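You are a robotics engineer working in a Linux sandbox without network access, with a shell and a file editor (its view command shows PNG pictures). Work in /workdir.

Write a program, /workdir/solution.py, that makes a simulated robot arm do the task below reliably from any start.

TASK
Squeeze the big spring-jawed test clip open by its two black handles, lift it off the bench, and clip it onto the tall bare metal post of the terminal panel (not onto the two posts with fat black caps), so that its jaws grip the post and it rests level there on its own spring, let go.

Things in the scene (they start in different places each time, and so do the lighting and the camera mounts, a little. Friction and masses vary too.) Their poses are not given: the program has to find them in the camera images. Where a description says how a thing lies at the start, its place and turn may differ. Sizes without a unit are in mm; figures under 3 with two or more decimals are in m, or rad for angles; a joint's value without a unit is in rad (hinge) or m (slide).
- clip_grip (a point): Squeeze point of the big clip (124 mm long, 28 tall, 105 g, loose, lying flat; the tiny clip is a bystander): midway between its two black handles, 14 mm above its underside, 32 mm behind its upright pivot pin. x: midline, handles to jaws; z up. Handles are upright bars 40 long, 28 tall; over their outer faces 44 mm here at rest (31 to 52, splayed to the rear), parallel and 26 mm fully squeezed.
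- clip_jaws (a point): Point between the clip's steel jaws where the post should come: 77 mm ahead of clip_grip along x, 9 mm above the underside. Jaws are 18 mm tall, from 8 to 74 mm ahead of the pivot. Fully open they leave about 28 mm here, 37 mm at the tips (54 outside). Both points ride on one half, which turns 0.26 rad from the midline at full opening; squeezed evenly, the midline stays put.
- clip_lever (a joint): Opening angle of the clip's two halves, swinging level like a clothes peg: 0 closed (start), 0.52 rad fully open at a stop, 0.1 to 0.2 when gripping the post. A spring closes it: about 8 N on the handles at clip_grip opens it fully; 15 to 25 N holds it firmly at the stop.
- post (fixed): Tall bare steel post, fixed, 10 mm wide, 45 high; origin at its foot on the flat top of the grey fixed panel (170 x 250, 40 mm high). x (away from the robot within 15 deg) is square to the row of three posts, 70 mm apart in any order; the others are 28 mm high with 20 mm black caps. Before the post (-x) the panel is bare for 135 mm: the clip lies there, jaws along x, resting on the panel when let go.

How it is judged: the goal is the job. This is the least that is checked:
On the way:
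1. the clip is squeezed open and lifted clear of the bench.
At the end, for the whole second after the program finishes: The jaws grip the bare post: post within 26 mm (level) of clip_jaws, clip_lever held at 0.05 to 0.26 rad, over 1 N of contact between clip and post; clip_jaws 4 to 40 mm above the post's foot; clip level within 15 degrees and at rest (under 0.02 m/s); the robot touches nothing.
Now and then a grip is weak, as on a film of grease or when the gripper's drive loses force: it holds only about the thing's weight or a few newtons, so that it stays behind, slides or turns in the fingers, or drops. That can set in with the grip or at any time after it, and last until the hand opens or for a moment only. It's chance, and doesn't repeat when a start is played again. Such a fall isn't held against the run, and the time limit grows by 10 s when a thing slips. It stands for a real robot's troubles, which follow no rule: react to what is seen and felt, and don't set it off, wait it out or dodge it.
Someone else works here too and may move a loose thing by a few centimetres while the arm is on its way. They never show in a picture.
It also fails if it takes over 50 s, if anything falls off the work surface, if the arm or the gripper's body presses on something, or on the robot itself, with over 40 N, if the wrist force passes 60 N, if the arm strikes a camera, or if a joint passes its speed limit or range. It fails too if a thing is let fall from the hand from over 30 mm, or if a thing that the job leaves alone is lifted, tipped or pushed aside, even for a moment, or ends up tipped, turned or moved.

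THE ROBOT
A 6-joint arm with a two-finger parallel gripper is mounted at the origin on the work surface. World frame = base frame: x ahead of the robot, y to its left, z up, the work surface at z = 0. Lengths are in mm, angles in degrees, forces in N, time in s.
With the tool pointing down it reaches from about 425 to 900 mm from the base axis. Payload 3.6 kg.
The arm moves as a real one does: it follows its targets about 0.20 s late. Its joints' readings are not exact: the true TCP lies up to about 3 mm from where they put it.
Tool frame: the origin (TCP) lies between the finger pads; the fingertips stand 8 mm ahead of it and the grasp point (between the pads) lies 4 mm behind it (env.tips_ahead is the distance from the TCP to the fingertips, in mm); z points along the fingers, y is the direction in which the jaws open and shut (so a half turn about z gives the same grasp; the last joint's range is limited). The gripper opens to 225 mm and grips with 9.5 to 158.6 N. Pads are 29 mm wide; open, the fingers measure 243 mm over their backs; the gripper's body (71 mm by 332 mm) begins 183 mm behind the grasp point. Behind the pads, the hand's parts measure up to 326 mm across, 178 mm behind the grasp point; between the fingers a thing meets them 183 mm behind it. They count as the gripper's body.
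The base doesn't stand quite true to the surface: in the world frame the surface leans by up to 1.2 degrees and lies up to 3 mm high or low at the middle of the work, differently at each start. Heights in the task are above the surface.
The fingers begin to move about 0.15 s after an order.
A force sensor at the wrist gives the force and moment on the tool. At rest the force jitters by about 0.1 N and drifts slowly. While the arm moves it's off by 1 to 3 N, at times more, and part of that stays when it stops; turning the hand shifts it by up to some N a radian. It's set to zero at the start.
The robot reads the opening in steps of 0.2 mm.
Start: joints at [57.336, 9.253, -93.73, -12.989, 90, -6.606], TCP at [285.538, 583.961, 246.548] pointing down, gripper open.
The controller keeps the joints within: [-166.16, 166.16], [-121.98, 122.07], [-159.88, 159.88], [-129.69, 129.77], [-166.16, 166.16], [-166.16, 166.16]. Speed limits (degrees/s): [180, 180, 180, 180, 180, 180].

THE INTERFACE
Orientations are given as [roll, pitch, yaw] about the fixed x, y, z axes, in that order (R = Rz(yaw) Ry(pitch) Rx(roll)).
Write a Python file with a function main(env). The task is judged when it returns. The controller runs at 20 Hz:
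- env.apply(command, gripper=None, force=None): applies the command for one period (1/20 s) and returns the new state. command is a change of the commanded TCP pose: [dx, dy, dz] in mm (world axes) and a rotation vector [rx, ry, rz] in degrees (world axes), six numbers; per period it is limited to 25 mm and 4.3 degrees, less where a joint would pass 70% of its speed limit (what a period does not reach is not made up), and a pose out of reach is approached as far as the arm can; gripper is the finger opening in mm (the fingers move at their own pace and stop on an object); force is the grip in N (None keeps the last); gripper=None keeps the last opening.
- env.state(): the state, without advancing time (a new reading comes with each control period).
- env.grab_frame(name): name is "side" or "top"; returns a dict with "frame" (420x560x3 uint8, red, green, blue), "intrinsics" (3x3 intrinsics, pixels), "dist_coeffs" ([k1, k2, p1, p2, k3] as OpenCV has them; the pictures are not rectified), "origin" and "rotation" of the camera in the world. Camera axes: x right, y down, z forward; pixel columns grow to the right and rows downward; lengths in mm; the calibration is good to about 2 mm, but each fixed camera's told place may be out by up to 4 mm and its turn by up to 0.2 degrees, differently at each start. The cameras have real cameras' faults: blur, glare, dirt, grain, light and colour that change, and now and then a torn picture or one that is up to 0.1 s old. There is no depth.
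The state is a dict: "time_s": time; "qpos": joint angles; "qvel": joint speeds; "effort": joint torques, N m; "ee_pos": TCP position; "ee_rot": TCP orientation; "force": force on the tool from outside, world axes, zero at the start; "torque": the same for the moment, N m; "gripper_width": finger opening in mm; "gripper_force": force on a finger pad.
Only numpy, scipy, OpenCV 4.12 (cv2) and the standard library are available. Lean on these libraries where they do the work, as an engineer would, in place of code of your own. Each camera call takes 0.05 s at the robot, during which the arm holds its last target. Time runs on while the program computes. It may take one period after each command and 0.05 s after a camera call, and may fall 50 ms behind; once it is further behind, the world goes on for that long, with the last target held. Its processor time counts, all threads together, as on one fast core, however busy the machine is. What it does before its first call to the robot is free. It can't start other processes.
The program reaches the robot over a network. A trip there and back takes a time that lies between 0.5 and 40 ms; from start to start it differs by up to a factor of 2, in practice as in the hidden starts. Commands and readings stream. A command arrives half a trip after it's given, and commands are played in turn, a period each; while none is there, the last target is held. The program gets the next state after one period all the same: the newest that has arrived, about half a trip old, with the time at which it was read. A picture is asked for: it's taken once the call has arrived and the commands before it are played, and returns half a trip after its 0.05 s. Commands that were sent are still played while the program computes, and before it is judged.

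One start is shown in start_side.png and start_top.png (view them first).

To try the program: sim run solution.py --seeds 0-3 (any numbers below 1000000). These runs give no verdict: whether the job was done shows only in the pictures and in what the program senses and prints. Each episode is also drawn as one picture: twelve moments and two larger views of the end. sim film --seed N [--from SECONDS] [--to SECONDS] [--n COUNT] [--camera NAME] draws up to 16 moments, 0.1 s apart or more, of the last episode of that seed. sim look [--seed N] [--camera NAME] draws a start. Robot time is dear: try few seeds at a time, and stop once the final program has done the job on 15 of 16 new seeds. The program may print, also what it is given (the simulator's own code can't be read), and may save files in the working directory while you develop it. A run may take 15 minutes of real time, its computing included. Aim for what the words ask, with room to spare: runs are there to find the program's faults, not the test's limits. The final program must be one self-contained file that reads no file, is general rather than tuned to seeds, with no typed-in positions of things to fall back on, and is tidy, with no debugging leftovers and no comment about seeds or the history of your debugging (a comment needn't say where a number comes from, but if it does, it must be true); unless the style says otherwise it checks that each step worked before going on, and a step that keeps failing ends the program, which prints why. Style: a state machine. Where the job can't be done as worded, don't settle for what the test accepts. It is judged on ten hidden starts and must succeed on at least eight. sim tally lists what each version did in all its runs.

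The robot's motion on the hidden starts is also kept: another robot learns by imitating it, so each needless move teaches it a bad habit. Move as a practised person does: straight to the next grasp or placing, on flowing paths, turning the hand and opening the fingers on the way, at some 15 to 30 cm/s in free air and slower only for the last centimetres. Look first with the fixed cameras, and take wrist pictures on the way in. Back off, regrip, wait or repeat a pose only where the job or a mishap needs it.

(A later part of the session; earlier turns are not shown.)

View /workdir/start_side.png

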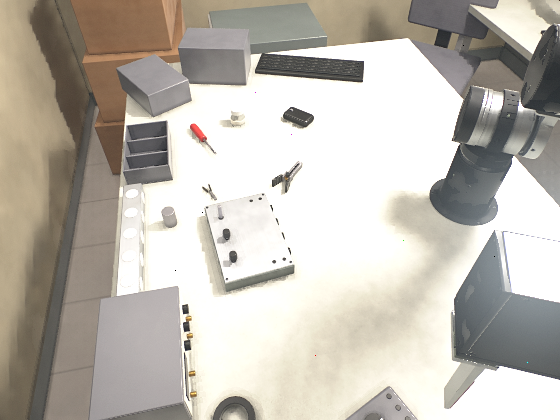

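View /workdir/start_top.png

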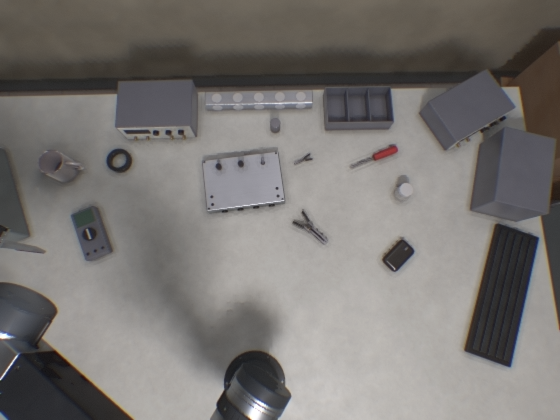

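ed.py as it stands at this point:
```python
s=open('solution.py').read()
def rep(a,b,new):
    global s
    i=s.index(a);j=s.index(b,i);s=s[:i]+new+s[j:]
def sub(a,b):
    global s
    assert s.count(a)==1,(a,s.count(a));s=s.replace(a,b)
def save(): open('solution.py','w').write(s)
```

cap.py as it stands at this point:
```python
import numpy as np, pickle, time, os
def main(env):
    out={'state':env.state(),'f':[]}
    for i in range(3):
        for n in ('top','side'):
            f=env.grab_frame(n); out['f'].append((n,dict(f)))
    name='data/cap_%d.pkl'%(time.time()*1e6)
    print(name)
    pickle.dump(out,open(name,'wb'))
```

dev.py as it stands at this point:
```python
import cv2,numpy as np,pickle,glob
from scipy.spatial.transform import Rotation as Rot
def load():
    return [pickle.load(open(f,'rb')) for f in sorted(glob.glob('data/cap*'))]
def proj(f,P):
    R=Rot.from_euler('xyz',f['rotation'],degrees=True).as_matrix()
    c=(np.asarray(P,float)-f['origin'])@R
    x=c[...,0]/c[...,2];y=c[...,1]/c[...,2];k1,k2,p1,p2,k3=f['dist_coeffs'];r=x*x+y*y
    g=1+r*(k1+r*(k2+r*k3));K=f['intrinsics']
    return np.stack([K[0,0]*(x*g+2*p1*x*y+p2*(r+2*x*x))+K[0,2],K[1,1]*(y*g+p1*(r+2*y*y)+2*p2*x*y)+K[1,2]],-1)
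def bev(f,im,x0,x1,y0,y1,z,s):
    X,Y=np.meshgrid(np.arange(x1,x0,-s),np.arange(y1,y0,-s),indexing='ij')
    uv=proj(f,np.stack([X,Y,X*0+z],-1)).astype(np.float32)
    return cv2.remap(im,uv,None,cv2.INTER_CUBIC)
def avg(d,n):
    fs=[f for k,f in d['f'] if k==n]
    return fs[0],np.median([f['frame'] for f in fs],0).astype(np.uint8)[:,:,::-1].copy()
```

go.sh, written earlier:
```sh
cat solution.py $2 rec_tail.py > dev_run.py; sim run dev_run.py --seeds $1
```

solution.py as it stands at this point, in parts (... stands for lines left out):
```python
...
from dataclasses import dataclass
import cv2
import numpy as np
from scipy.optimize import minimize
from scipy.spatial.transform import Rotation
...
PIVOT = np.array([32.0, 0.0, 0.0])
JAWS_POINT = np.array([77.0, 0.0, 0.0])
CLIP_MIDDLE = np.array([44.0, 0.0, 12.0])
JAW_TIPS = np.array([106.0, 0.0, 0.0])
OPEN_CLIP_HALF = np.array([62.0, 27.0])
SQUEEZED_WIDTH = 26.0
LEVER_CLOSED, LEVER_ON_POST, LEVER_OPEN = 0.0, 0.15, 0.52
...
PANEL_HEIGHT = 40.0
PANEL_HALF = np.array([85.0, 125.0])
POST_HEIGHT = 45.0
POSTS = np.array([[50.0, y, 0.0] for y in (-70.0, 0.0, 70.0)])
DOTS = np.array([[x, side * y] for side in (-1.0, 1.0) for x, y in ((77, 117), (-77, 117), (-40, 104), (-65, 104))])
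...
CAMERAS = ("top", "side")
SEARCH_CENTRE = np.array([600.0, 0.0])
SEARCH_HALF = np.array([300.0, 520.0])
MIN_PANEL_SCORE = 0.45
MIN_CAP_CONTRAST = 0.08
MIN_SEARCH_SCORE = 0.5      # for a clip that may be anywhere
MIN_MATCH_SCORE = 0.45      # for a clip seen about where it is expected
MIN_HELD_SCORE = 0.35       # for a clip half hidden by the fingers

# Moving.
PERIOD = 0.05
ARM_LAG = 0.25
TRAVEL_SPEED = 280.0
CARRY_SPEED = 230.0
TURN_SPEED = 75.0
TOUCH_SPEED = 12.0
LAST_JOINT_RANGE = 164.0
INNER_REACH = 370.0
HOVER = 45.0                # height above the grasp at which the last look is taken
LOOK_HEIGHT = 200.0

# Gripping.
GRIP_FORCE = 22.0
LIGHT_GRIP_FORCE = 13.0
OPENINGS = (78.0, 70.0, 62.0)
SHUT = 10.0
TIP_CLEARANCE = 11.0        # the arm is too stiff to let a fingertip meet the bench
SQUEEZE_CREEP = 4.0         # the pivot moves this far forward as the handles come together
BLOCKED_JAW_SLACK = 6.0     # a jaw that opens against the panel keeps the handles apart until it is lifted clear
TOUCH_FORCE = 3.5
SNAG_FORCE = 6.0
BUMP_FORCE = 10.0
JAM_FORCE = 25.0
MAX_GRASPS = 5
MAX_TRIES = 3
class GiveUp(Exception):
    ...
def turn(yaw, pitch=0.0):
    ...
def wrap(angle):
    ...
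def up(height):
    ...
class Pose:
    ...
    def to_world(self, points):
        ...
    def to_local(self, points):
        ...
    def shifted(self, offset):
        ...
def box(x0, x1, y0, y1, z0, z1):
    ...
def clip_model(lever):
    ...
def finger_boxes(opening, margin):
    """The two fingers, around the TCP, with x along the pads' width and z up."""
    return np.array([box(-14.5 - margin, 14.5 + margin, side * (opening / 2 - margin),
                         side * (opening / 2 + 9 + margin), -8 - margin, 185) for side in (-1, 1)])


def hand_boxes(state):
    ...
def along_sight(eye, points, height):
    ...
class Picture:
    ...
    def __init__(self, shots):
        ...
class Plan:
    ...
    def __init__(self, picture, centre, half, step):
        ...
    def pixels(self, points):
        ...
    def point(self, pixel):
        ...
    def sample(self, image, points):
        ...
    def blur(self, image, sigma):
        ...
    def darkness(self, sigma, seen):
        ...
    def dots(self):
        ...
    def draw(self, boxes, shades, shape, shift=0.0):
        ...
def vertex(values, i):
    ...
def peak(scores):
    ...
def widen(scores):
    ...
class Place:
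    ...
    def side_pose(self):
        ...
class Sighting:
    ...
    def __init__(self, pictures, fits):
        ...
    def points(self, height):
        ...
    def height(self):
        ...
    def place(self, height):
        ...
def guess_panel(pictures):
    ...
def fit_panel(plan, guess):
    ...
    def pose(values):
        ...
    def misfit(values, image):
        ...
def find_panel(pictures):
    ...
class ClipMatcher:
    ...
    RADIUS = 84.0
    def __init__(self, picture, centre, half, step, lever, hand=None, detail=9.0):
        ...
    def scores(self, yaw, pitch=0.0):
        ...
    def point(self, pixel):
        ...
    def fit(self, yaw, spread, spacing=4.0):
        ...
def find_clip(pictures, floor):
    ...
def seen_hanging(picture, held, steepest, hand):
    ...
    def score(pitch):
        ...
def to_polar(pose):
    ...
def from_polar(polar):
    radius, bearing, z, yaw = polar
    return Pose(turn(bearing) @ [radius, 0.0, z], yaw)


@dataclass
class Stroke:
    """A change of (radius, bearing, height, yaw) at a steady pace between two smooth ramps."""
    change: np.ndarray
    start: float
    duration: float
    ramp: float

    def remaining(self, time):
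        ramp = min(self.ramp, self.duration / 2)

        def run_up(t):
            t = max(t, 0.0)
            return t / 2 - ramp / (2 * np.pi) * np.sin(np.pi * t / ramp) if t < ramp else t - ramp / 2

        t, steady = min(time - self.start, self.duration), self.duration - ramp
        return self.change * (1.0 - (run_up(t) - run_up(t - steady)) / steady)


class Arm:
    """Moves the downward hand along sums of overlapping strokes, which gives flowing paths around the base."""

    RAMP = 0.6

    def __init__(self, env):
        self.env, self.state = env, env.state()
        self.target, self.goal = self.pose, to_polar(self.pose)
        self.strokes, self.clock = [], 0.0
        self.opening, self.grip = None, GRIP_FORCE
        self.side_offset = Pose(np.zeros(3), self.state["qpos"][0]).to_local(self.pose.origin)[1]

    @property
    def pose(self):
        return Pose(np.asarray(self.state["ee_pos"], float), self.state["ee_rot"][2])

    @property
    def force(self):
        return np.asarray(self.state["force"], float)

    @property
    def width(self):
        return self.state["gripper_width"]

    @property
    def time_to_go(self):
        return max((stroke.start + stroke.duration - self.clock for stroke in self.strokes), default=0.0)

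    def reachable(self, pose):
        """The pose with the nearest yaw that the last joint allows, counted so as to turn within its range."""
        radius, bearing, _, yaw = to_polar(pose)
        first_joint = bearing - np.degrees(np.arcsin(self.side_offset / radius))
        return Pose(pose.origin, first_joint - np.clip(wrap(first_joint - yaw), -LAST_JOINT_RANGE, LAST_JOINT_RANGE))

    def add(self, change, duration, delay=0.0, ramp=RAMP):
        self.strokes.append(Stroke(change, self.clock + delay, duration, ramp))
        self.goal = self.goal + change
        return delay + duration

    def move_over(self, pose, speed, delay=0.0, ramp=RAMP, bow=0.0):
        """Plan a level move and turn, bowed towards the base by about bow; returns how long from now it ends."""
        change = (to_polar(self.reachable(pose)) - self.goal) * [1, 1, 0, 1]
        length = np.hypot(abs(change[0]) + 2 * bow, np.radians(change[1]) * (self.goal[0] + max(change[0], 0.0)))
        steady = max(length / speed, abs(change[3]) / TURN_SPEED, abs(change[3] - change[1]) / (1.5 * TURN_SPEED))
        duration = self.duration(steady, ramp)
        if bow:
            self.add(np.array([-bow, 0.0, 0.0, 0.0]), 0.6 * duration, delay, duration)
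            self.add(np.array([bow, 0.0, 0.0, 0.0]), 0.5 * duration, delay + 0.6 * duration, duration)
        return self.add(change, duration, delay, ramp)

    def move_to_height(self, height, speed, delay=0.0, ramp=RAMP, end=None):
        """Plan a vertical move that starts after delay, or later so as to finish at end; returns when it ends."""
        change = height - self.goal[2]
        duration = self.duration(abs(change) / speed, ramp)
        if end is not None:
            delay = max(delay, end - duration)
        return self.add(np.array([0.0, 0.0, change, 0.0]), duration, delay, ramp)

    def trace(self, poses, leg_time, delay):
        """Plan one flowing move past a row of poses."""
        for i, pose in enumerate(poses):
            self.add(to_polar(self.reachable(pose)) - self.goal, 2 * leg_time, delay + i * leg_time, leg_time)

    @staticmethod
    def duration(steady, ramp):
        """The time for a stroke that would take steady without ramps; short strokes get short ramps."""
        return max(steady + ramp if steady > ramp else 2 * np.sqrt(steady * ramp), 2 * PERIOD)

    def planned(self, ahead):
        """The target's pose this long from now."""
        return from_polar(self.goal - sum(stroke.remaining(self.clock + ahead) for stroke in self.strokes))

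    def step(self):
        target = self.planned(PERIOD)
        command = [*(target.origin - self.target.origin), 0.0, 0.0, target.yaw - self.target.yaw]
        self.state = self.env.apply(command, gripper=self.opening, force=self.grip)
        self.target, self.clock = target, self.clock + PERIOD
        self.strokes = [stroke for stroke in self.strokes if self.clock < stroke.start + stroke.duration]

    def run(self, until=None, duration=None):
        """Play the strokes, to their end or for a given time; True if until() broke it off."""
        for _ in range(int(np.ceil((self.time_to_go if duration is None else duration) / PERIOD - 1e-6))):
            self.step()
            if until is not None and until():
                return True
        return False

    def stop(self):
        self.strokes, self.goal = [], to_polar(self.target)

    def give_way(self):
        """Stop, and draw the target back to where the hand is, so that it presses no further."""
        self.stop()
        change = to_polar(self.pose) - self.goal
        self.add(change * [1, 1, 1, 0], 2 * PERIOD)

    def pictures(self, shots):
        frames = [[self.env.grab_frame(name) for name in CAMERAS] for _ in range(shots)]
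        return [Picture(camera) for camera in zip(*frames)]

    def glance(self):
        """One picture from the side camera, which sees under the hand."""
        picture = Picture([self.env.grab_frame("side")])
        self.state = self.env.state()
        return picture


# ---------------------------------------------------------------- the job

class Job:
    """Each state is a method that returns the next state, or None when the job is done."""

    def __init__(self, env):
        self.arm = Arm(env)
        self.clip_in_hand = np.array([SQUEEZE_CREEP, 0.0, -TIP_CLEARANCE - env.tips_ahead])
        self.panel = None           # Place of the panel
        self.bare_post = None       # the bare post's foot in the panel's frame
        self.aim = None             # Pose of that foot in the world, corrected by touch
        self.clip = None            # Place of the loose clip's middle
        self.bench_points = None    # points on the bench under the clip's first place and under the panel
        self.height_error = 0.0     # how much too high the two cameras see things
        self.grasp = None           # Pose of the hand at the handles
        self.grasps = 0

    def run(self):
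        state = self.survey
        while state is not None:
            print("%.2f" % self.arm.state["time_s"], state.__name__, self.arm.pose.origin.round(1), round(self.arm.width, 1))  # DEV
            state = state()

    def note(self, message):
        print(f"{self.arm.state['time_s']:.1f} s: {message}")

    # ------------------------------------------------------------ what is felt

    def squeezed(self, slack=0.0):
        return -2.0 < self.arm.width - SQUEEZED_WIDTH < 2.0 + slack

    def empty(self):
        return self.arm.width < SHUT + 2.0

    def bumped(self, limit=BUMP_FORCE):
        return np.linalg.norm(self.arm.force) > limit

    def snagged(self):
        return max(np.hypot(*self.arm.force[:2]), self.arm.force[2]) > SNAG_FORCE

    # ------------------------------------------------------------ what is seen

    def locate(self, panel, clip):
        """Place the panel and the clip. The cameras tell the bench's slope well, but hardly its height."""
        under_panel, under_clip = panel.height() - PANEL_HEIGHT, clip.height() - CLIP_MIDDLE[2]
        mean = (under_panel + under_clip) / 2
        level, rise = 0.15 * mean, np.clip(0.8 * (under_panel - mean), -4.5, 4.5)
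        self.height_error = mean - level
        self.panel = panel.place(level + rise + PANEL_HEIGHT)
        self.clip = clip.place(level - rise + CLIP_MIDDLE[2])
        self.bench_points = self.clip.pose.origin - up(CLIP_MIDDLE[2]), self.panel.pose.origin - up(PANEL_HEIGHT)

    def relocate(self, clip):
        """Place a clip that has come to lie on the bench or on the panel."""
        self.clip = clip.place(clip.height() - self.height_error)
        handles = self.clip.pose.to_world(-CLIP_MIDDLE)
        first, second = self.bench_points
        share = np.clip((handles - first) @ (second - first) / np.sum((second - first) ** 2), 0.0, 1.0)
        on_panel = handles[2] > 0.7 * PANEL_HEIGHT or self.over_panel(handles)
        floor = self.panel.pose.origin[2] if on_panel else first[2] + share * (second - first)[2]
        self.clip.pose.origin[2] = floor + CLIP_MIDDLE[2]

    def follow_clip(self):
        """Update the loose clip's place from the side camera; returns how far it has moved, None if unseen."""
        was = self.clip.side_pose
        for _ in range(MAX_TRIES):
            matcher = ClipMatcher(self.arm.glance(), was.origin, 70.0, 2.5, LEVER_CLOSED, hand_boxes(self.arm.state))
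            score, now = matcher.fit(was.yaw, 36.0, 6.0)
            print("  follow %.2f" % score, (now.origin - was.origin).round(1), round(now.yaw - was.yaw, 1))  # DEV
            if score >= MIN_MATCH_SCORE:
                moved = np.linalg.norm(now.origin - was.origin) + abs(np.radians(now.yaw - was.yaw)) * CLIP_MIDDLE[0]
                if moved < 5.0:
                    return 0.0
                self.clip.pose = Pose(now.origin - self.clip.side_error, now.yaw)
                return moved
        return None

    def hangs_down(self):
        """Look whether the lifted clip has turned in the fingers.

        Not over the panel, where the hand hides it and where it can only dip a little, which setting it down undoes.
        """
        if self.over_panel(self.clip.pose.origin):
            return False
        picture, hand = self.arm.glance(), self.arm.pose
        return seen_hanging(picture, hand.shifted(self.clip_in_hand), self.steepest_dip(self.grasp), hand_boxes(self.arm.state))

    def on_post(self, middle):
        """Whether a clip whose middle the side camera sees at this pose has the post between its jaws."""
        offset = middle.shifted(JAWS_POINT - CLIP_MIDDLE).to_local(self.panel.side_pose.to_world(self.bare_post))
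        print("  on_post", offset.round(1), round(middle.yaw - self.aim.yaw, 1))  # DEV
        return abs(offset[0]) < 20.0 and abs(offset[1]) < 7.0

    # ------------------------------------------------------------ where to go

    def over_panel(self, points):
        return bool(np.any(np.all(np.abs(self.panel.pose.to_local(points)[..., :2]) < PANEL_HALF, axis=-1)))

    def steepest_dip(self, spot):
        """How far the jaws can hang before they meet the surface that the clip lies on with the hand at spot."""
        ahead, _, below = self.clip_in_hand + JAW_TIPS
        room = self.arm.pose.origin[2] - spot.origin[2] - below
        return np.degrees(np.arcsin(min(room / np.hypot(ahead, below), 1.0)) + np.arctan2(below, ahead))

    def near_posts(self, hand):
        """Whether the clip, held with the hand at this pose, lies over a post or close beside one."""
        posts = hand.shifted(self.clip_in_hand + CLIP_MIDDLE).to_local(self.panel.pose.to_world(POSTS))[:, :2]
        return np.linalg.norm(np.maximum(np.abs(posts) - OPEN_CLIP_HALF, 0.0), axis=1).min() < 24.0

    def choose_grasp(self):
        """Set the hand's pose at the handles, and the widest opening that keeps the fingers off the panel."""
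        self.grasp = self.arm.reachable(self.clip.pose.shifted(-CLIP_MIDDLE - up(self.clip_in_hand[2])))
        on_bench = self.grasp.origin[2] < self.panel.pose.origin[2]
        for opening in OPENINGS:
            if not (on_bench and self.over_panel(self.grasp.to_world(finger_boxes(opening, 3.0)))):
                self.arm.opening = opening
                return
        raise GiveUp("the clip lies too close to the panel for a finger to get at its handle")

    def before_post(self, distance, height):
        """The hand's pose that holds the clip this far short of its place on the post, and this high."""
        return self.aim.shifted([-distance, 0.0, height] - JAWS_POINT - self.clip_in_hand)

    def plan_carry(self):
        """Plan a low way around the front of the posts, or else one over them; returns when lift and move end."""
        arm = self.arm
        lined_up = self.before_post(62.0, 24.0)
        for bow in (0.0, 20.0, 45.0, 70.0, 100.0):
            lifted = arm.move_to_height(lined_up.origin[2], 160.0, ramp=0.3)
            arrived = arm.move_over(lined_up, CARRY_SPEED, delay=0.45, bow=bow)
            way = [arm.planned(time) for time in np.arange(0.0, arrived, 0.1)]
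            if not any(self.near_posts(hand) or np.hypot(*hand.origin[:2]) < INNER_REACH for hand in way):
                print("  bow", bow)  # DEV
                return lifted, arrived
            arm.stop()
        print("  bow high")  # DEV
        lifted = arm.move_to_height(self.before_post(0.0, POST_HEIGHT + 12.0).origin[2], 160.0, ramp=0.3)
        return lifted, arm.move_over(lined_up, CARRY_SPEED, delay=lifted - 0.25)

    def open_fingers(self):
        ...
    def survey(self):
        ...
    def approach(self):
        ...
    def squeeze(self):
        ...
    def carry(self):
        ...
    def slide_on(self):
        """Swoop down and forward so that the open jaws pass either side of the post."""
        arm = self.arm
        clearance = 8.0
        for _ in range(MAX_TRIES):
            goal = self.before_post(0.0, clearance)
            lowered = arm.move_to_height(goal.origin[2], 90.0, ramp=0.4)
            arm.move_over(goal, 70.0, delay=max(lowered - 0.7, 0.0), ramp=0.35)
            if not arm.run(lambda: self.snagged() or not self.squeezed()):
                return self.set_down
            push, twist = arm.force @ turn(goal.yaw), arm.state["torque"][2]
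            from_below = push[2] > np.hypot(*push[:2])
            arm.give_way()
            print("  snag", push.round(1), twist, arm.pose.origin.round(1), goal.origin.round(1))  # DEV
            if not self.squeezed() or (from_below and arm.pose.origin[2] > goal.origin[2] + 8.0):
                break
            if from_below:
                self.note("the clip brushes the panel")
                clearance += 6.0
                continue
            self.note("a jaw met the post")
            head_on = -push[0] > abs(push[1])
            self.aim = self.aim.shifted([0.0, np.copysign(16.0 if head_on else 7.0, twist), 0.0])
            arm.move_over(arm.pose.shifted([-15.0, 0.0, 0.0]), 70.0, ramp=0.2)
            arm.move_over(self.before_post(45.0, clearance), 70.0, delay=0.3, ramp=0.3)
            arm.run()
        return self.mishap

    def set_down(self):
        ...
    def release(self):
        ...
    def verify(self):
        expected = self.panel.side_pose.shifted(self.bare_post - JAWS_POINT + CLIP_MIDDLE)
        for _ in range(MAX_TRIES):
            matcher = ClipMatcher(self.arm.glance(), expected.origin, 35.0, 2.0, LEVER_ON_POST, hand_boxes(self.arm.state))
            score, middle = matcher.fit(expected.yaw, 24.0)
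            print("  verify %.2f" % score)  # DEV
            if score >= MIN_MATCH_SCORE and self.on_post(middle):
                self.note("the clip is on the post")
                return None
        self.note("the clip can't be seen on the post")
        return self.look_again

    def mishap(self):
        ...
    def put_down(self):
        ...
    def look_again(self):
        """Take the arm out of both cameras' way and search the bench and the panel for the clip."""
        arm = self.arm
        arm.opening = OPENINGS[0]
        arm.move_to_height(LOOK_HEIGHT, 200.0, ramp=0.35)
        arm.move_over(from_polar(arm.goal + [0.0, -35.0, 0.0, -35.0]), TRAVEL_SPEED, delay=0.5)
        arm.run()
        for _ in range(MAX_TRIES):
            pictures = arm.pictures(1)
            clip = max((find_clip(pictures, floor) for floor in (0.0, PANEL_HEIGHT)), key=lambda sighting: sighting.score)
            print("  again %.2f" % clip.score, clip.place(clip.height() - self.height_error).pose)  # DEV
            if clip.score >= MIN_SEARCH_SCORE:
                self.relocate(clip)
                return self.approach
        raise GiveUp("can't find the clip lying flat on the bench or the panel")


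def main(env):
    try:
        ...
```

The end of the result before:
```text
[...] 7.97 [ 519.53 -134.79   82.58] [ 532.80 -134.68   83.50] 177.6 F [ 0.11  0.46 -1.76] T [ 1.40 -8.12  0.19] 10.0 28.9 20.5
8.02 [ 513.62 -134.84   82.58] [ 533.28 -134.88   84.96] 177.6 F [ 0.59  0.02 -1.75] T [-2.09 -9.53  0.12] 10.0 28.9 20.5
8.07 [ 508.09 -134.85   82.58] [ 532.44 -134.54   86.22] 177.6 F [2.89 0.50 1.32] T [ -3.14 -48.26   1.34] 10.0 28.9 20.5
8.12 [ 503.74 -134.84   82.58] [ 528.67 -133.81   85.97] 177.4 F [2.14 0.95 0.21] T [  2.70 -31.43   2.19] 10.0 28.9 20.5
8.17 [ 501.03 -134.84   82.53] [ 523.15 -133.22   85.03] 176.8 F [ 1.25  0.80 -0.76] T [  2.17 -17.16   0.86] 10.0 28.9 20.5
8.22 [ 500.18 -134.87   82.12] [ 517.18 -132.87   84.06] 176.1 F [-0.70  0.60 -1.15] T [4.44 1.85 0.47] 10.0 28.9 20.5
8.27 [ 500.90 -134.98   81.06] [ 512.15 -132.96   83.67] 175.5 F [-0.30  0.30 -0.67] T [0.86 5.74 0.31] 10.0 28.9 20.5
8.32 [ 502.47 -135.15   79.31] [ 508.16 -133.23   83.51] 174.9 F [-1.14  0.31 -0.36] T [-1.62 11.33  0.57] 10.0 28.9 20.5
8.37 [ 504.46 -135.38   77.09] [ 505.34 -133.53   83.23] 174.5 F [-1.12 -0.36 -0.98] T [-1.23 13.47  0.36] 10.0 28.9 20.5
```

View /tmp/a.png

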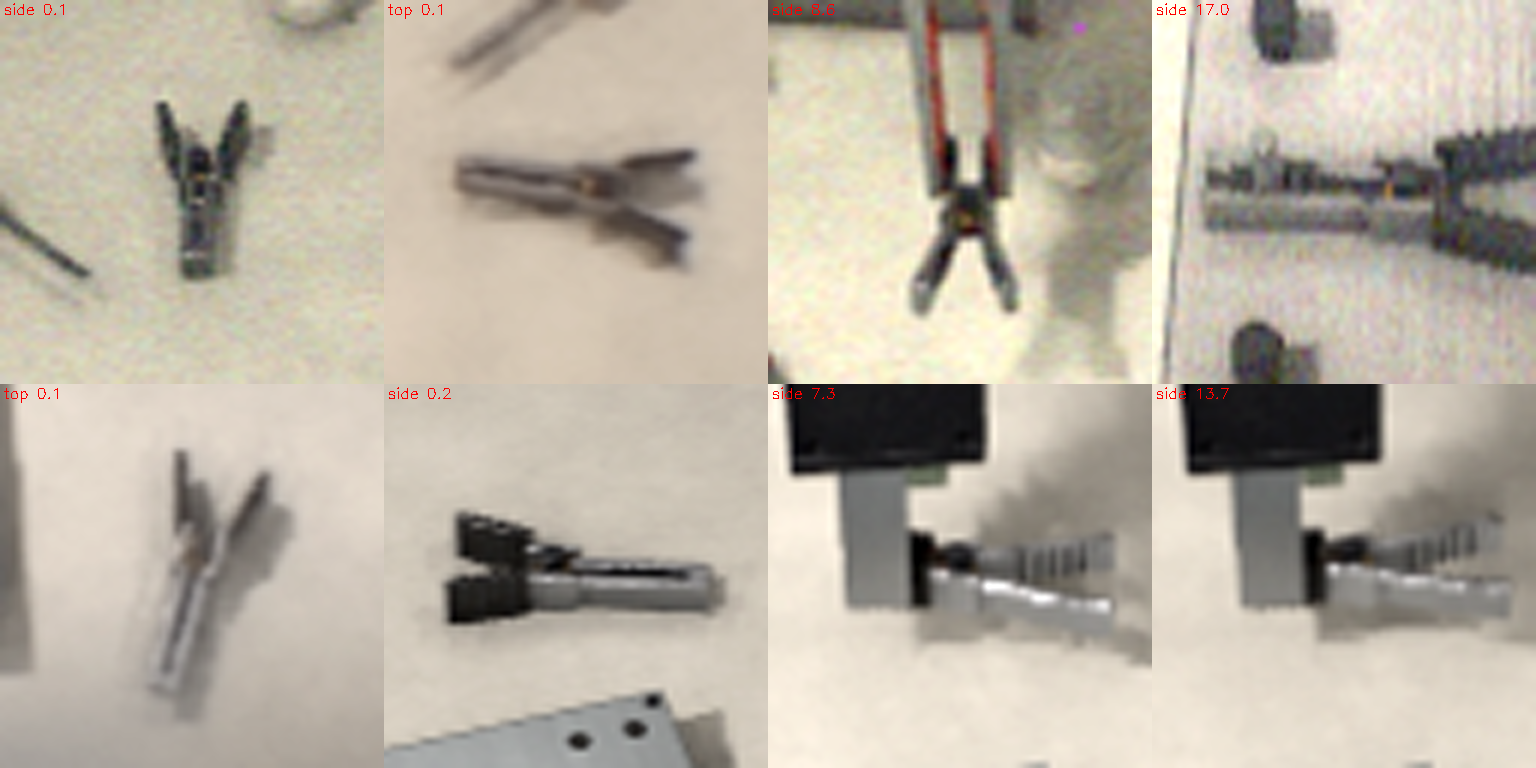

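```bash
cd /workdir; python3 - <<'E'
from ed import *
sub('''        return -2.0 < self.arm.width - SQUEEZED_WIDTH < 2.0 + slack
''','''        return -2.0 < self.arm.width - SQUEEZED_WIDTH < 2.0 + slack + PAD_WIDTH * np.sin(np.radians(abs(self.misfit)))

    def skew(self):
        """The clip's turn against the hand: what friction has kept of the misfit, which holds the fingers apart."""
        felt = np.degrees(np.arcsin(np.clip((self.arm.width - SQUEEZED_WIDTH) / PAD_WIDTH, 0.0, 1.0)))
        return np.clip(self.misfit, -felt, felt)
''')
sub("        self.grasps = 0\n","        self.misfit = 0.0           # the clip's turn against that pose, where the last joint's range ends\n        self.grasps = 0\n")
sub('''        on_bench = self.grasp''','''        self.misfit = wrap(self.clip.pose.yaw - self.grasp.yaw)
        on_bench = self.grasp''')
sub('''        return self.aim.shifted([-distance, 0.0, height] - JAWS_POINT - self.clip_in_hand)''','''        origin = self.aim.to_world([-distance, 0.0, height] - JAWS_POINT - self.clip_in_hand)
        return Pose(origin, self.aim.yaw - self.skew())''')
sub('''        posts = hand.shifted(self.clip_in_hand + CLIP_MIDDLE).to_local''','''        posts = self.held_clip(hand).shifted(CLIP_MIDDLE).to_local''')
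sub('''seen_hanging(picture, hand.shifted(self.clip_in_hand), self.steepest_dip(self.grasp), hand_boxes(self.arm.state))''','''seen_hanging(picture, held, self.steepest_dip(self.grasp), hand_boxes(self.arm.state))''')
sub('''        picture, hand = self.arm.glance(), self.arm.pose
''','''        picture = self.arm.glance()
        held = self.held_clip(self.arm.pose)
''')
sub('''    def steepest_dip(self''','''    def held_clip(self, hand):
        return Pose(hand.origin, hand.yaw + self.skew()).shifted(self.clip_in_hand)

    def steepest_dip(self''')
sub("GRIP_FORCE = 22.0\n","PAD_WIDTH = 29.0\nGRIP_FORCE = 22.0\n")
sub('''    return np.array([box(-14.5 - margin, 14.5 + margin, side * (opening / 2 - margin),
                         side * (opening / 2 + 9 + margin), -8 - margin, 185) for side in (-1, 1)])''','''    half, inner, outer = PAD_WIDTH / 2 + margin, opening / 2 - margin, opening / 2 + 9 + margin
    return np.array([box(-half, half, side * inner, side * outer, -8 - margin, 185) for side in (-1, 1)])''')
sub("TIP_CLEARANCE = 11.0","TIP_CLEARANCE = 12.0")
sub("(0.0, 20.0, 45.0, 70.0, 100.0)","(0.0, 20.0, 45.0, 70.0, 100.0, 130.0)")
sub("CARRY_SPEED = 230.0","CARRY_SPEED = 250.0")
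sub('''        clearance = 8.0
''','''        clearance = 8.0
        print("  misfit %.1f skew %.1f" % (self.misfit, self.skew()))  # DEV
''')
save()
E
F='^    [0-9.]+ (survey|approach|squeeze|carry|slide_on|set_down|release|verify)|drawn'
sh go.sh 22 | grep -vE "$F"; printf '\nLAST_JOINT_RANGE=158.0\n' > i3.py; sh go.sh 22 i3.py | grep -vE "$F";  printf '\nLAST_JOINT_RANGE=148.0\n' > i3.py; sh go.sh 6 i3.py | grep -vE "$F"
```

```text
seed 22: ran (15.46 s, 0.22 s of it while the program computed)
  peaks (forces smoothed over 0.04 s; joint_speed as a share of its limit): {'wrist_N': 19.27, 'joint_speed': 0.38}
  printed:
    LOG logs/21372173301.pkl
      post [603.   39.1  39.6] 4.6 clip [ 491.5 -126.2   11.9] 163.5 0.78 0.72
      follow 0.77 [-0.1 -0.1  0. ] 0.1
      bow 0.0
      dip 30 [0.48 0.51 0.42 0.22 0.23]
      misfit -10.1 skew -5.4
      touch True -0.2 [-3.6  0.7  9.5]
      verify 0.79
      on_post [-1.  -0.3  0. ] 1.2
    14.0 s: the clip is on the post
1 run
seed 22: ran (15.33 s, 0.24 s of it while the program computed)
  peaks (forces smoothed over 0.04 s; joint_speed as a share of its limit): {'wrist_N': 18.69, 'joint_speed': 0.38}
  printed:
    LOG logs/21391171408.pkl
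      post [603.   39.1  39.6] 4.6 clip [ 491.5 -126.2   11.9] 163.5 0.78 0.72
      follow 0.77 [-0.2 -0.3  0. ] -0.1
      bow 0.0
      dip 30 [0.51 0.52 0.44 0.27 0.23]
      misfit -16.1 skew -5.4
      touch True -0.3 [-4.4  0.2  9.9]
      verify 0.80
      on_post [-3.8 -0.1  0. ] 0.9
    13.8 s: the clip is on the post
1 run
seed 6: ran (15.32 s, 0.26 s of it while the program computed)
  peaks (forces smoothed over 0.04 s; joint_speed as a share of its limit): {'wrist_N': 17.14, 'joint_speed': 0.36}
  printed:
    LOG logs/21409618973.pkl
      post [547.4 102.5  40.9] -3.5 clip [ 602.7 -150.9   10.7] 177.1 0.86 0.82
      follow 0.80 [ 0.4 -0.4  0. ] -0.8
      bow high
      dip 69 [0.75 0.67 0.44 0.18 0.25]
      misfit -15.1 skew -6.4
      touch True 1.4 [-3.1  0.  12.3]
      verify 0.76
      on_post [-4.8 -1.2  0. ] 0.3
    13.9 s: the clip is on the post
1 run
```

```bash
cd /workdir; python3 - <<'E'
from ed import *
rep("    def on_post(self","    # ------------------------------------------------------------ where",'''    def on_post(self, middle, panel):
        """Whether the bare post stands between the jaws, given the poses of the clip's middle and of the panel."""
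        offset = middle.shifted(JAWS_POINT - CLIP_MIDDLE).to_local(panel.to_world(self.bare_post))
        print("  on_post", offset.round(1), round(middle.yaw - self.aim.yaw, 1))  # DEV
        return bool(np.all(np.abs(offset) < [18.0, 7.0, 8.0]))

''')
sub("self.on_post(middle):","self.on_post(middle, self.panel.side_pose):")
rep('''                self.note("the clip is on the post")''','''        self.note("the clip can't''','''                return self.done
''')
sub('''                self.relocate(clip)
                return self.approach
''','''                seen = clip.place(clip.height() - self.height_error)
                if self.on_post(seen.pose, self.panel.pose):
                    return self.done
                self.relocate(seen)
                return self.approach
''')
sub('''        raise GiveUp("can't find the clip lying flat on the bench or the panel")
''','''        raise GiveUp("can't find the clip lying flat on the bench or the panel")

    def done(self):
        self.note("the clip is on the post")
''')
sub('''    def relocate(self, clip):
        """Place a clip that has come to lie on the bench or on the panel."""
        self.clip = clip.place(clip.height() - self.height_error)
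''','''    def relocate(self, seen):
        """Take over the place of a clip seen anew, with the known height of the bench or panel under its handles."""
        self.clip = seen
''')
save()
E
(echo; echo "N,OPEN,HIDE=8,60,False; WHEN=lambda j,st: np.linalg.norm(j.aim.to_local(st['ee_pos'])[:2])<[150,135,112,98][int(j.aim.origin[0]*100)%4]"; cat inj.py) > i1.py; sh go.sh 28-31 i1.py | grep -vE "drawn|dip|bow|misfit"
```

```bash
cd /workdir; sim run cap.py --seeds 100-129 | grep -c ran; cat > t8.py <<'E'
from dev import *
import solution as S
from solution import *
import io,contextlib
class Env:
    tips_ahead=8.
    def __init__(s,d): s.d=d;s.i=0
    def state(s): return s.d['state']
    def grab_frame(s,n): s.i+=1;return s.d['f'][(s.i-1)%6][1]
t=[]
for k,d in enumerate(load()):
    P=[Picture([f for n,f in d['f'] if n==c]) for c in CAMERAS]
    g=guess_panel(P);plans=[Plan(p,g.origin,170.,1.5) for p in P];fits=[fit_panel(p,g) for p in plans]
    caps=np.sort(np.mean([plan.sample(plan.blur(plan.darkness(20.0, np.ones_like(plan.grey)), 4.0), pose.to_world(POSTS + up(20.0))) for plan, (_, pose) in zip(plans, fits)], axis=0))
    c=find_clip(P,0.);j=Job(Env(d))
    with contextlib.redirect_stdout(io.StringIO()): j.survey()
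    j.choose_grasp();a=j.arm
    gap=(np.abs(j.panel.pose.to_local(j.grasp.to_world(finger_boxes(78,0)))[...,:2])-PANEL_HALF).max(-1).min()
    arr=a.move_over(j.grasp,TRAVEL_SPEED);a.move_to_height(j.grasp.origin[2]+HOVER,150.,end=arr+.4,ramp=.5)
    over=min([h.origin[2]-8-85 for h in (a.planned(x) for x in np.arange(0,arr+.4,.05)) if np.linalg.norm(j.panel.pose.to_world(POSTS)[:,:2]-h.origin[:2],axis=1).min()<75]+[999])
    print(k,'panel %.2f %.2f cap %.2f clip %.2f dyaw %.1f'%(fits[0][0],fits[1][0],caps[1]-caps[0],c.score,wrap(c.poses[0].yaw-c.poses[1].yaw)),'h %.1f %.1f'%(Sighting(P,fits).height()-40,c.height()-12),'gap %.0f over %.0f r %.0f'%(gap,over,np.hypot(*j.before_post(62,0).origin[:2])))
    if k>=16:
        f,im=avg(d,'top');im=cv2.resize(im,None,fx=2,fy=2,interpolation=cv2.INTER_CUBIC)
        for p,col in ((j.aim.origin,(0,0,255)),(j.clip.pose.to_world(-CLIP_MIDDLE+up(14)),(0,255,0)),(j.clip.pose.to_world([62,0,0]),(255,0,0))):
            cv2.circle(im,tuple(map(int,proj(f,p)*2+1)),7,col,1)
        t.append(im[240:540,260:760])
while len(t)%4:t.append(t[0]*0)
cv2.imwrite('/tmp/a.png',cv2.resize(np.vstack([np.hstack(t[i:i+4]) for i in range(0,len(t),4)]),None,fx=.85,fy=.85,interpolation=cv2.INTER_AREA))
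E
python3 t8.py
```

View /tmp/a.png

```text
seed 28: ran (16.57 s, 0.73 s of it while the program computed)
  peaks (forces smoothed over 0.04 s; joint_speed as a share of its limit): {'wrist_N': 10.77, 'joint_speed': 0.28}
  printed:
    LOG logs/21463328827.pkl
    0.00 survey [285.4 583.7 246. ] 224.8
      post [620.2  92.6  41.2] -13.4 clip [ 589.5 -280.6   12.4] -157.7 0.82 0.64
    0.00 approach [285.4 583.7 246. ] 224.8
      follow 0.67 [0.2 0.4 0. ] -0.3
    6.20 squeeze [ 630.2 -263.5   26.2] 78.0
    6.85 carry [ 630.6 -263.7   21.2] 25.6
    9.88 slide_on [464.7  88.1  86.8] 25.6
    INJECT at 10.72
      snag [ 1.3 -0.1  0.2] -0.0034373583130595737 [531.5 115.6  71.3] [541.4 111.4  69.2]
    10.97 mishap [531.5 115.6  71.3] 31.1
    11.3 s: the clip has shifted in the fingers
    11.32 put_down [540.4 112.1  70. ] 58.9
    12.22 look_again [533.9 113.2  70.3] 64.0
      again 0.72 Pose(origin=array([571.37510938, 105.1449698 ,  51.25154788]), yaw=np.float64(-14.959806004982484))
      on_post [17.4  0.5  1.9] -1.5
    14.53 done [ 505.8 -206.4  198.2] 78.0
    14.5 s: the clip is on the post
seed 29: ran (23.64 s, 0.7 s of it while the program computed)
  peaks (forces smoothed over 0.04 s; joint_speed as a share of its limit): {'wrist_N': 14.29, 'joint_speed': 0.37}
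  printed:
    LOG logs/21463293849.pkl
    0.00 survey [285.4 583.7 246. ] 224.8
      post [689.8  96.1  38.2] -6.6 clip [583.8 -92.4  13.2] -184.3 0.68 0.75
    0.00 approach [285.4 583.7 246. ] 224.8
      follow 0.80 [-0.4 -0.1  0. ] -0.3
    5.72 squeeze [627.7 -95.5  27. ] 78.0
    6.38 carry [628.2 -95.6  22. ] 26.1
    INJECT at 8.86
    9.11 mishap [559.2  58.3  83.9] 31.8
    9.5 s: the clip has shifted in the fingers
    9.46 put_down [552.8  75.5  84. ] 58.9
    10.51 look_again [552.   82.7  84.3] 68.3
      again 0.54 Pose(origin=array([578.0012816 ,  49.31339163,  50.49078385]), yaw=np.float64(-38.36572776692374))
      on_post [ 25.6 106.1  -0.2] -31.8
    12.86 approach [ 499.7 -242.2  198.9] 78.0
      follow 0.66 [0.8 0.2 0. ] -0.0
    16.47 squeeze [543.5  76.9  64.1] 78.0
    17.12 carry [543.8  76.9  58.9] 25.8
    18.22 slide_on [546.5  90.7  86. ] 25.9
    19.47 set_down [605.7 106.5  67.1] 25.9
      touch True 0.4 [-0.9 -1.2  7.3]
    20.47 release [610.4 105.7  58.6] 25.9
    22.12 verify [580.7 108.3 160.9] 78.0
      verify 0.72
      on_post [-0.2 -1.6  0. ] -0.6
    22.19 done [578.1 108.9 160.6] 78.0
    22.2 s: the clip is on the post
seed 30: ran (13.08 s, 0.29 s of it while the program computed)
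  peaks (forces smoothed over 0.04 s; joint_speed as a share of its limit): {'wrist_N': 4.35, 'joint_speed': 0.36}
  printed:
    LOG logs/21463203045.pkl
    0.00 survey [285.4 583.7 246. ] 224.8
      post [598.2 -56.2  39.9] 2.6 clip [ 532.  -267.9   12.2] -98.3 0.79 0.75
    0.00 approach [285.4 583.7 246. ] 224.8
      follow 0.70 [-0.1  0.6  0. ] 0.0
    6.12 squeeze [ 538.3 -224.2   26.4] 78.0
    6.78 carry [ 538.6 -224.4   20.9] 25.8
    8.86 slide_on [462.5 -93.3  85.8] 25.8
    INJECT at 9.91
    10.11 set_down [514.8 -60.5  69.7] 26.3
      touch True 9.7 [ 1.  -0.5 -0.2]
    10.16 release [516.3 -60.4  69.6] 30.4
    11.51 verify [486.1 -59.3 167.3] 78.0
      verify 0.68
      on_post [2.2 3.7 0. ] -2.4
    11.60 done [484.2 -60.  169.4] 78.0
    11.6 s: the clip is on the post
seed 31: ran (21.84 s, 0.29 s of it while the program computed)
  peaks (forces smoothed over 0.04 s; joint_speed as a share of its limit): {'wrist_N': 24.77, 'joint_speed': 0.44}; upsets: ['clip was moved 18 mm at 5.0 s']
  printed:
    LOG logs/21463287449.pkl
    0.00 survey [285.4 583.7 246. ] 224.8
      post [633.9  25.6  44.5] -0.8 clip [ 396.9 -330.8    9.9] 90.1 0.80 0.61
    0.00 approach [285.4 583.7 246. ] 224.8
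      follow 0.75 [ 0.2 18.1  0. ] 0.0
    6.0 s: the clip has moved by 18 mm
      follow 0.75 [-0.  -0.1  0. ] 0.1
    7.42 squeeze [ 397.3 -356.5   24.4] 78.0
    8.07 carry [ 397.4 -356.7   18.7] 25.8
    10.50 slide_on [498.6 -42.7  88.8] 25.8
    INJECT at 10.95
      snag [-0.  -0.5 -1.5] 0.011981899306820355 [510.   27.6  72.5] [552.9  26.8  72.5]
    11.20 mishap [510.   27.6  72.5] 31.3
    11.6 s: the clip has shifted in the fingers
    11.55 put_down [527.1  27.4  73.1] 58.9
    13.45 approach [498.   28.   68.6] 63.7
      follow 0.48 [-10.1   2.    0. ] 0.6
    14.1 s: the clip has moved by 11 mm
      follow 0.56 [ 0.7 -0.6  0. ] 0.3
    15.41 squeeze [491.6  28.9  71.1] 78.0
    16.06 carry [492.1  29.3  65.3] 25.6
    16.51 slide_on [487.4  29.8  74.2] 25.6
    17.76 set_down [549.9  26.9  73.7] 25.6
      touch True 2.1 [-2.   0.2 10.9]
    18.66 release [554.6  26.9  66.6] 25.8
    20.31 verify [523.4  29.8 168.5] 78.0
      verify 0.66
      on_post [-1.3 -1.   0. ] -0.7
    20.38 done [522.5  29.4 169.7] 78.0
    20.4 s: the clip is on the post
4 run
```

```text
30
0 panel 0.67 0.92 cap 0.35 clip 0.80 dyaw -0.6 h 0.9 -7.1 gap 223 over 153 r 496
1 panel 0.49 0.95 cap 0.23 clip 0.76 dyaw 1.0 h 0.4 -2.1 gap 322 over 153 r 558
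2 panel 0.62 0.92 cap 0.39 clip 0.78 dyaw 0.2 h 5.1 -0.6 gap 181 over 999 r 566
3 panel 0.65 0.93 cap 0.33 clip 0.80 dyaw 0.1 h 5.0 5.7 gap 226 over 153 r 427
4 panel 0.75 0.90 cap 0.32 clip 0.82 dyaw 0.6 h 2.5 -6.8 gap 242 over 153 r 523
5 panel 0.78 0.95 cap 0.40 clip 0.82 dyaw -0.6 h 0.3 -2.4 gap 65 over 999 r 420
6 panel 0.70 0.94 cap 0.31 clip 0.77 dyaw 0.4 h 5.7 3.4 gap 120 over 153 r 463
7 panel 0.72 0.87 cap 0.22 clip 0.80 dyaw 0.7 h 2.2 -5.7 gap 245 over 153 r 454
8 panel 0.68 0.94 cap 0.36 clip 0.64 dyaw -2.5 h 2.5 2.0 gap 81 over 132 r 506
9 panel 0.72 0.86 cap 0.32 clip 0.83 dyaw -0.4 h -7.4 -7.0 gap 73 over 999 r 574
10 panel 0.74 0.88 cap 0.34 clip 0.81 dyaw 0.1 h -0.9 -7.0 gap 195 over 149 r 458
11 panel 0.63 0.90 cap 0.33 clip 0.78 dyaw 0.5 h -3.5 -3.8 gap 139 over 150 r 403
12 panel 0.66 0.95 cap 0.26 clip 0.60 dyaw -0.5 h 2.4 4.7 gap 196 over 153 r 524
13 panel 0.71 0.95 cap 0.36 clip 0.85 dyaw 0.6 h 10.5 8.9 gap 167 over 999 r 538
14 panel 0.65 0.93 cap 0.22 clip 0.69 dyaw 0.0 h 3.1 2.2 gap 304 over 999 r 547
15 panel 0.74 0.94 cap 0.26 clip 0.74 dyaw -1.2 h 4.3 -4.0 gap 344 over 153 r 535
16 panel 0.70 0.94 cap 0.43 clip 0.71 dyaw -0.9 h 4.8 4.2 gap 34 over 138 r 420
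17 panel 0.69 0.87 cap 0.27 clip 0.63 dyaw 1.2 h -1.7 1.5 gap 250 over 153 r 416
18 panel 0.73 0.94 cap 0.40 clip 0.73 dyaw 0.0 h -6.4 -8.8 gap 273 over 153 r 428
19 panel 0.72 0.82 cap 0.20 clip 0.64 dyaw 1.0 h 11.3 5.6 gap 199 over 153 r 441
20 panel 0.77 0.77 cap 0.32 clip 0.74 dyaw -0.9 h 3.9 1.4 gap 42 over 99 r 483
21 panel 0.62 0.94 cap 0.29 clip 0.74 dyaw -0.4 h 1.7 -2.9 gap 230 over 153 r 450
22 panel 0.58 0.83 cap 0.18 clip 0.77 dyaw -1.7 h 13.4 11.3 gap 432 over 153 r 472
23 panel 0.69 0.96 cap 0.47 clip 0.73 dyaw -1.0 h -4.2 -2.6 gap 62 over 106 r 424
24 panel 0.60 0.93 cap 0.30 clip 0.74 dyaw 0.2 h -0.3 -7.1 gap 132 over 145 r 465
25 panel 0.68 0.81 cap 0.17 clip 0.64 dyaw -0.3 h 6.3 5.9 gap 13 over 78 r 561
26 panel 0.68 0.93 cap 0.32 clip 0.78 dyaw 1.2 h -11.5 -6.4 gap 183 over 149 r 569
27 panel 0.71 0.86 cap 0.21 clip 0.82 dyaw 0.0 h -2.9 -1.4 gap 160 over 153 r 415
28 panel 0.66 0.95 cap 0.26 clip 0.75 dyaw 2.0 h 5.3 6.7 gap 160 over 153 r 492
29 panel 0.74 0.96 cap 0.38 clip 0.74 dyaw 0.0 h 8.1 1.3 gap 360 over 153 r 459
30 panel 0.60 0.87 cap 0.29 clip 0.76 dyaw -0.5 h -5.7 -2.4 gap 248 over 153 r 506
31 panel 0.62 0.84 cap 0.27 clip 0.64 dyaw -0.2 h 0.2 -0.3 gap 53 over 88 r 418
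32 panel 0.67 0.84 cap 0.32 clip 0.76 dyaw 0.1 h 4.6 0.4 gap 248 over 153 r 499
33 panel 0.74 0.89 cap 0.35 clip 0.68 dyaw -0.3 h 4.9 -1.3 gap 94 over 153 r 467
34 panel 0.68 0.93 cap 0.31 clip 0.84 dyaw -0.4 h 2.5 -2.2 gap 137 over 142 r 500
35 panel 0.74 0.90 cap 0.34 clip 0.80 dyaw -0.3 h 0.9 -5.8 gap 239 over 153 r 541
36 panel 0.72 0.95 cap 0.35 clip 0.73 dyaw -0.3 h -7.9 -6.3 gap 164 over 999 r 469
37 panel 0.68 0.94 cap 0.30 clip 0.75 dyaw 1.1 h -7.3 -11.6 gap 270 over 153 r 491
38 panel 0.54 0.95 cap 0.26 clip 0.78 dyaw -0.7 h 3.2 5.6 gap 196 over 153 r 511
39 panel 0.59 0.78 cap 0.18 clip 0.68 dyaw 0.0 h 8.5 5.4 gap 61 over 79 r 538
40 panel 0.71 0.71 cap 0.26 clip 0.67 dyaw -1.0 h 2.4 -3.4 gap 201 over 151 r 582
41 panel 0.66 0.88 cap 0.33 clip 0.82 dyaw 1.0 h -2.8 -8.7 gap 252 over 153 r 452
42 panel 0.65 0.88 cap 0.24 clip 0.68 dyaw 1.3 h -1.5 5.4 gap 260 over 999 r 514
43 panel 0.61 0.95 cap 0.30 clip 0.72 dyaw 1.1 h 5.2 2.1 gap 200 over 153 r 444
44 panel 0.71 0.85 cap 0.33 clip 0.85 dyaw 0.1 h -3.0 -7.5 gap 130 over 153 r 454
45 panel 0.71 0.92 cap 0.31 clip 0.71 dyaw 1.4 h 4.2 -4.0 gap 213 over 153 r 487
```

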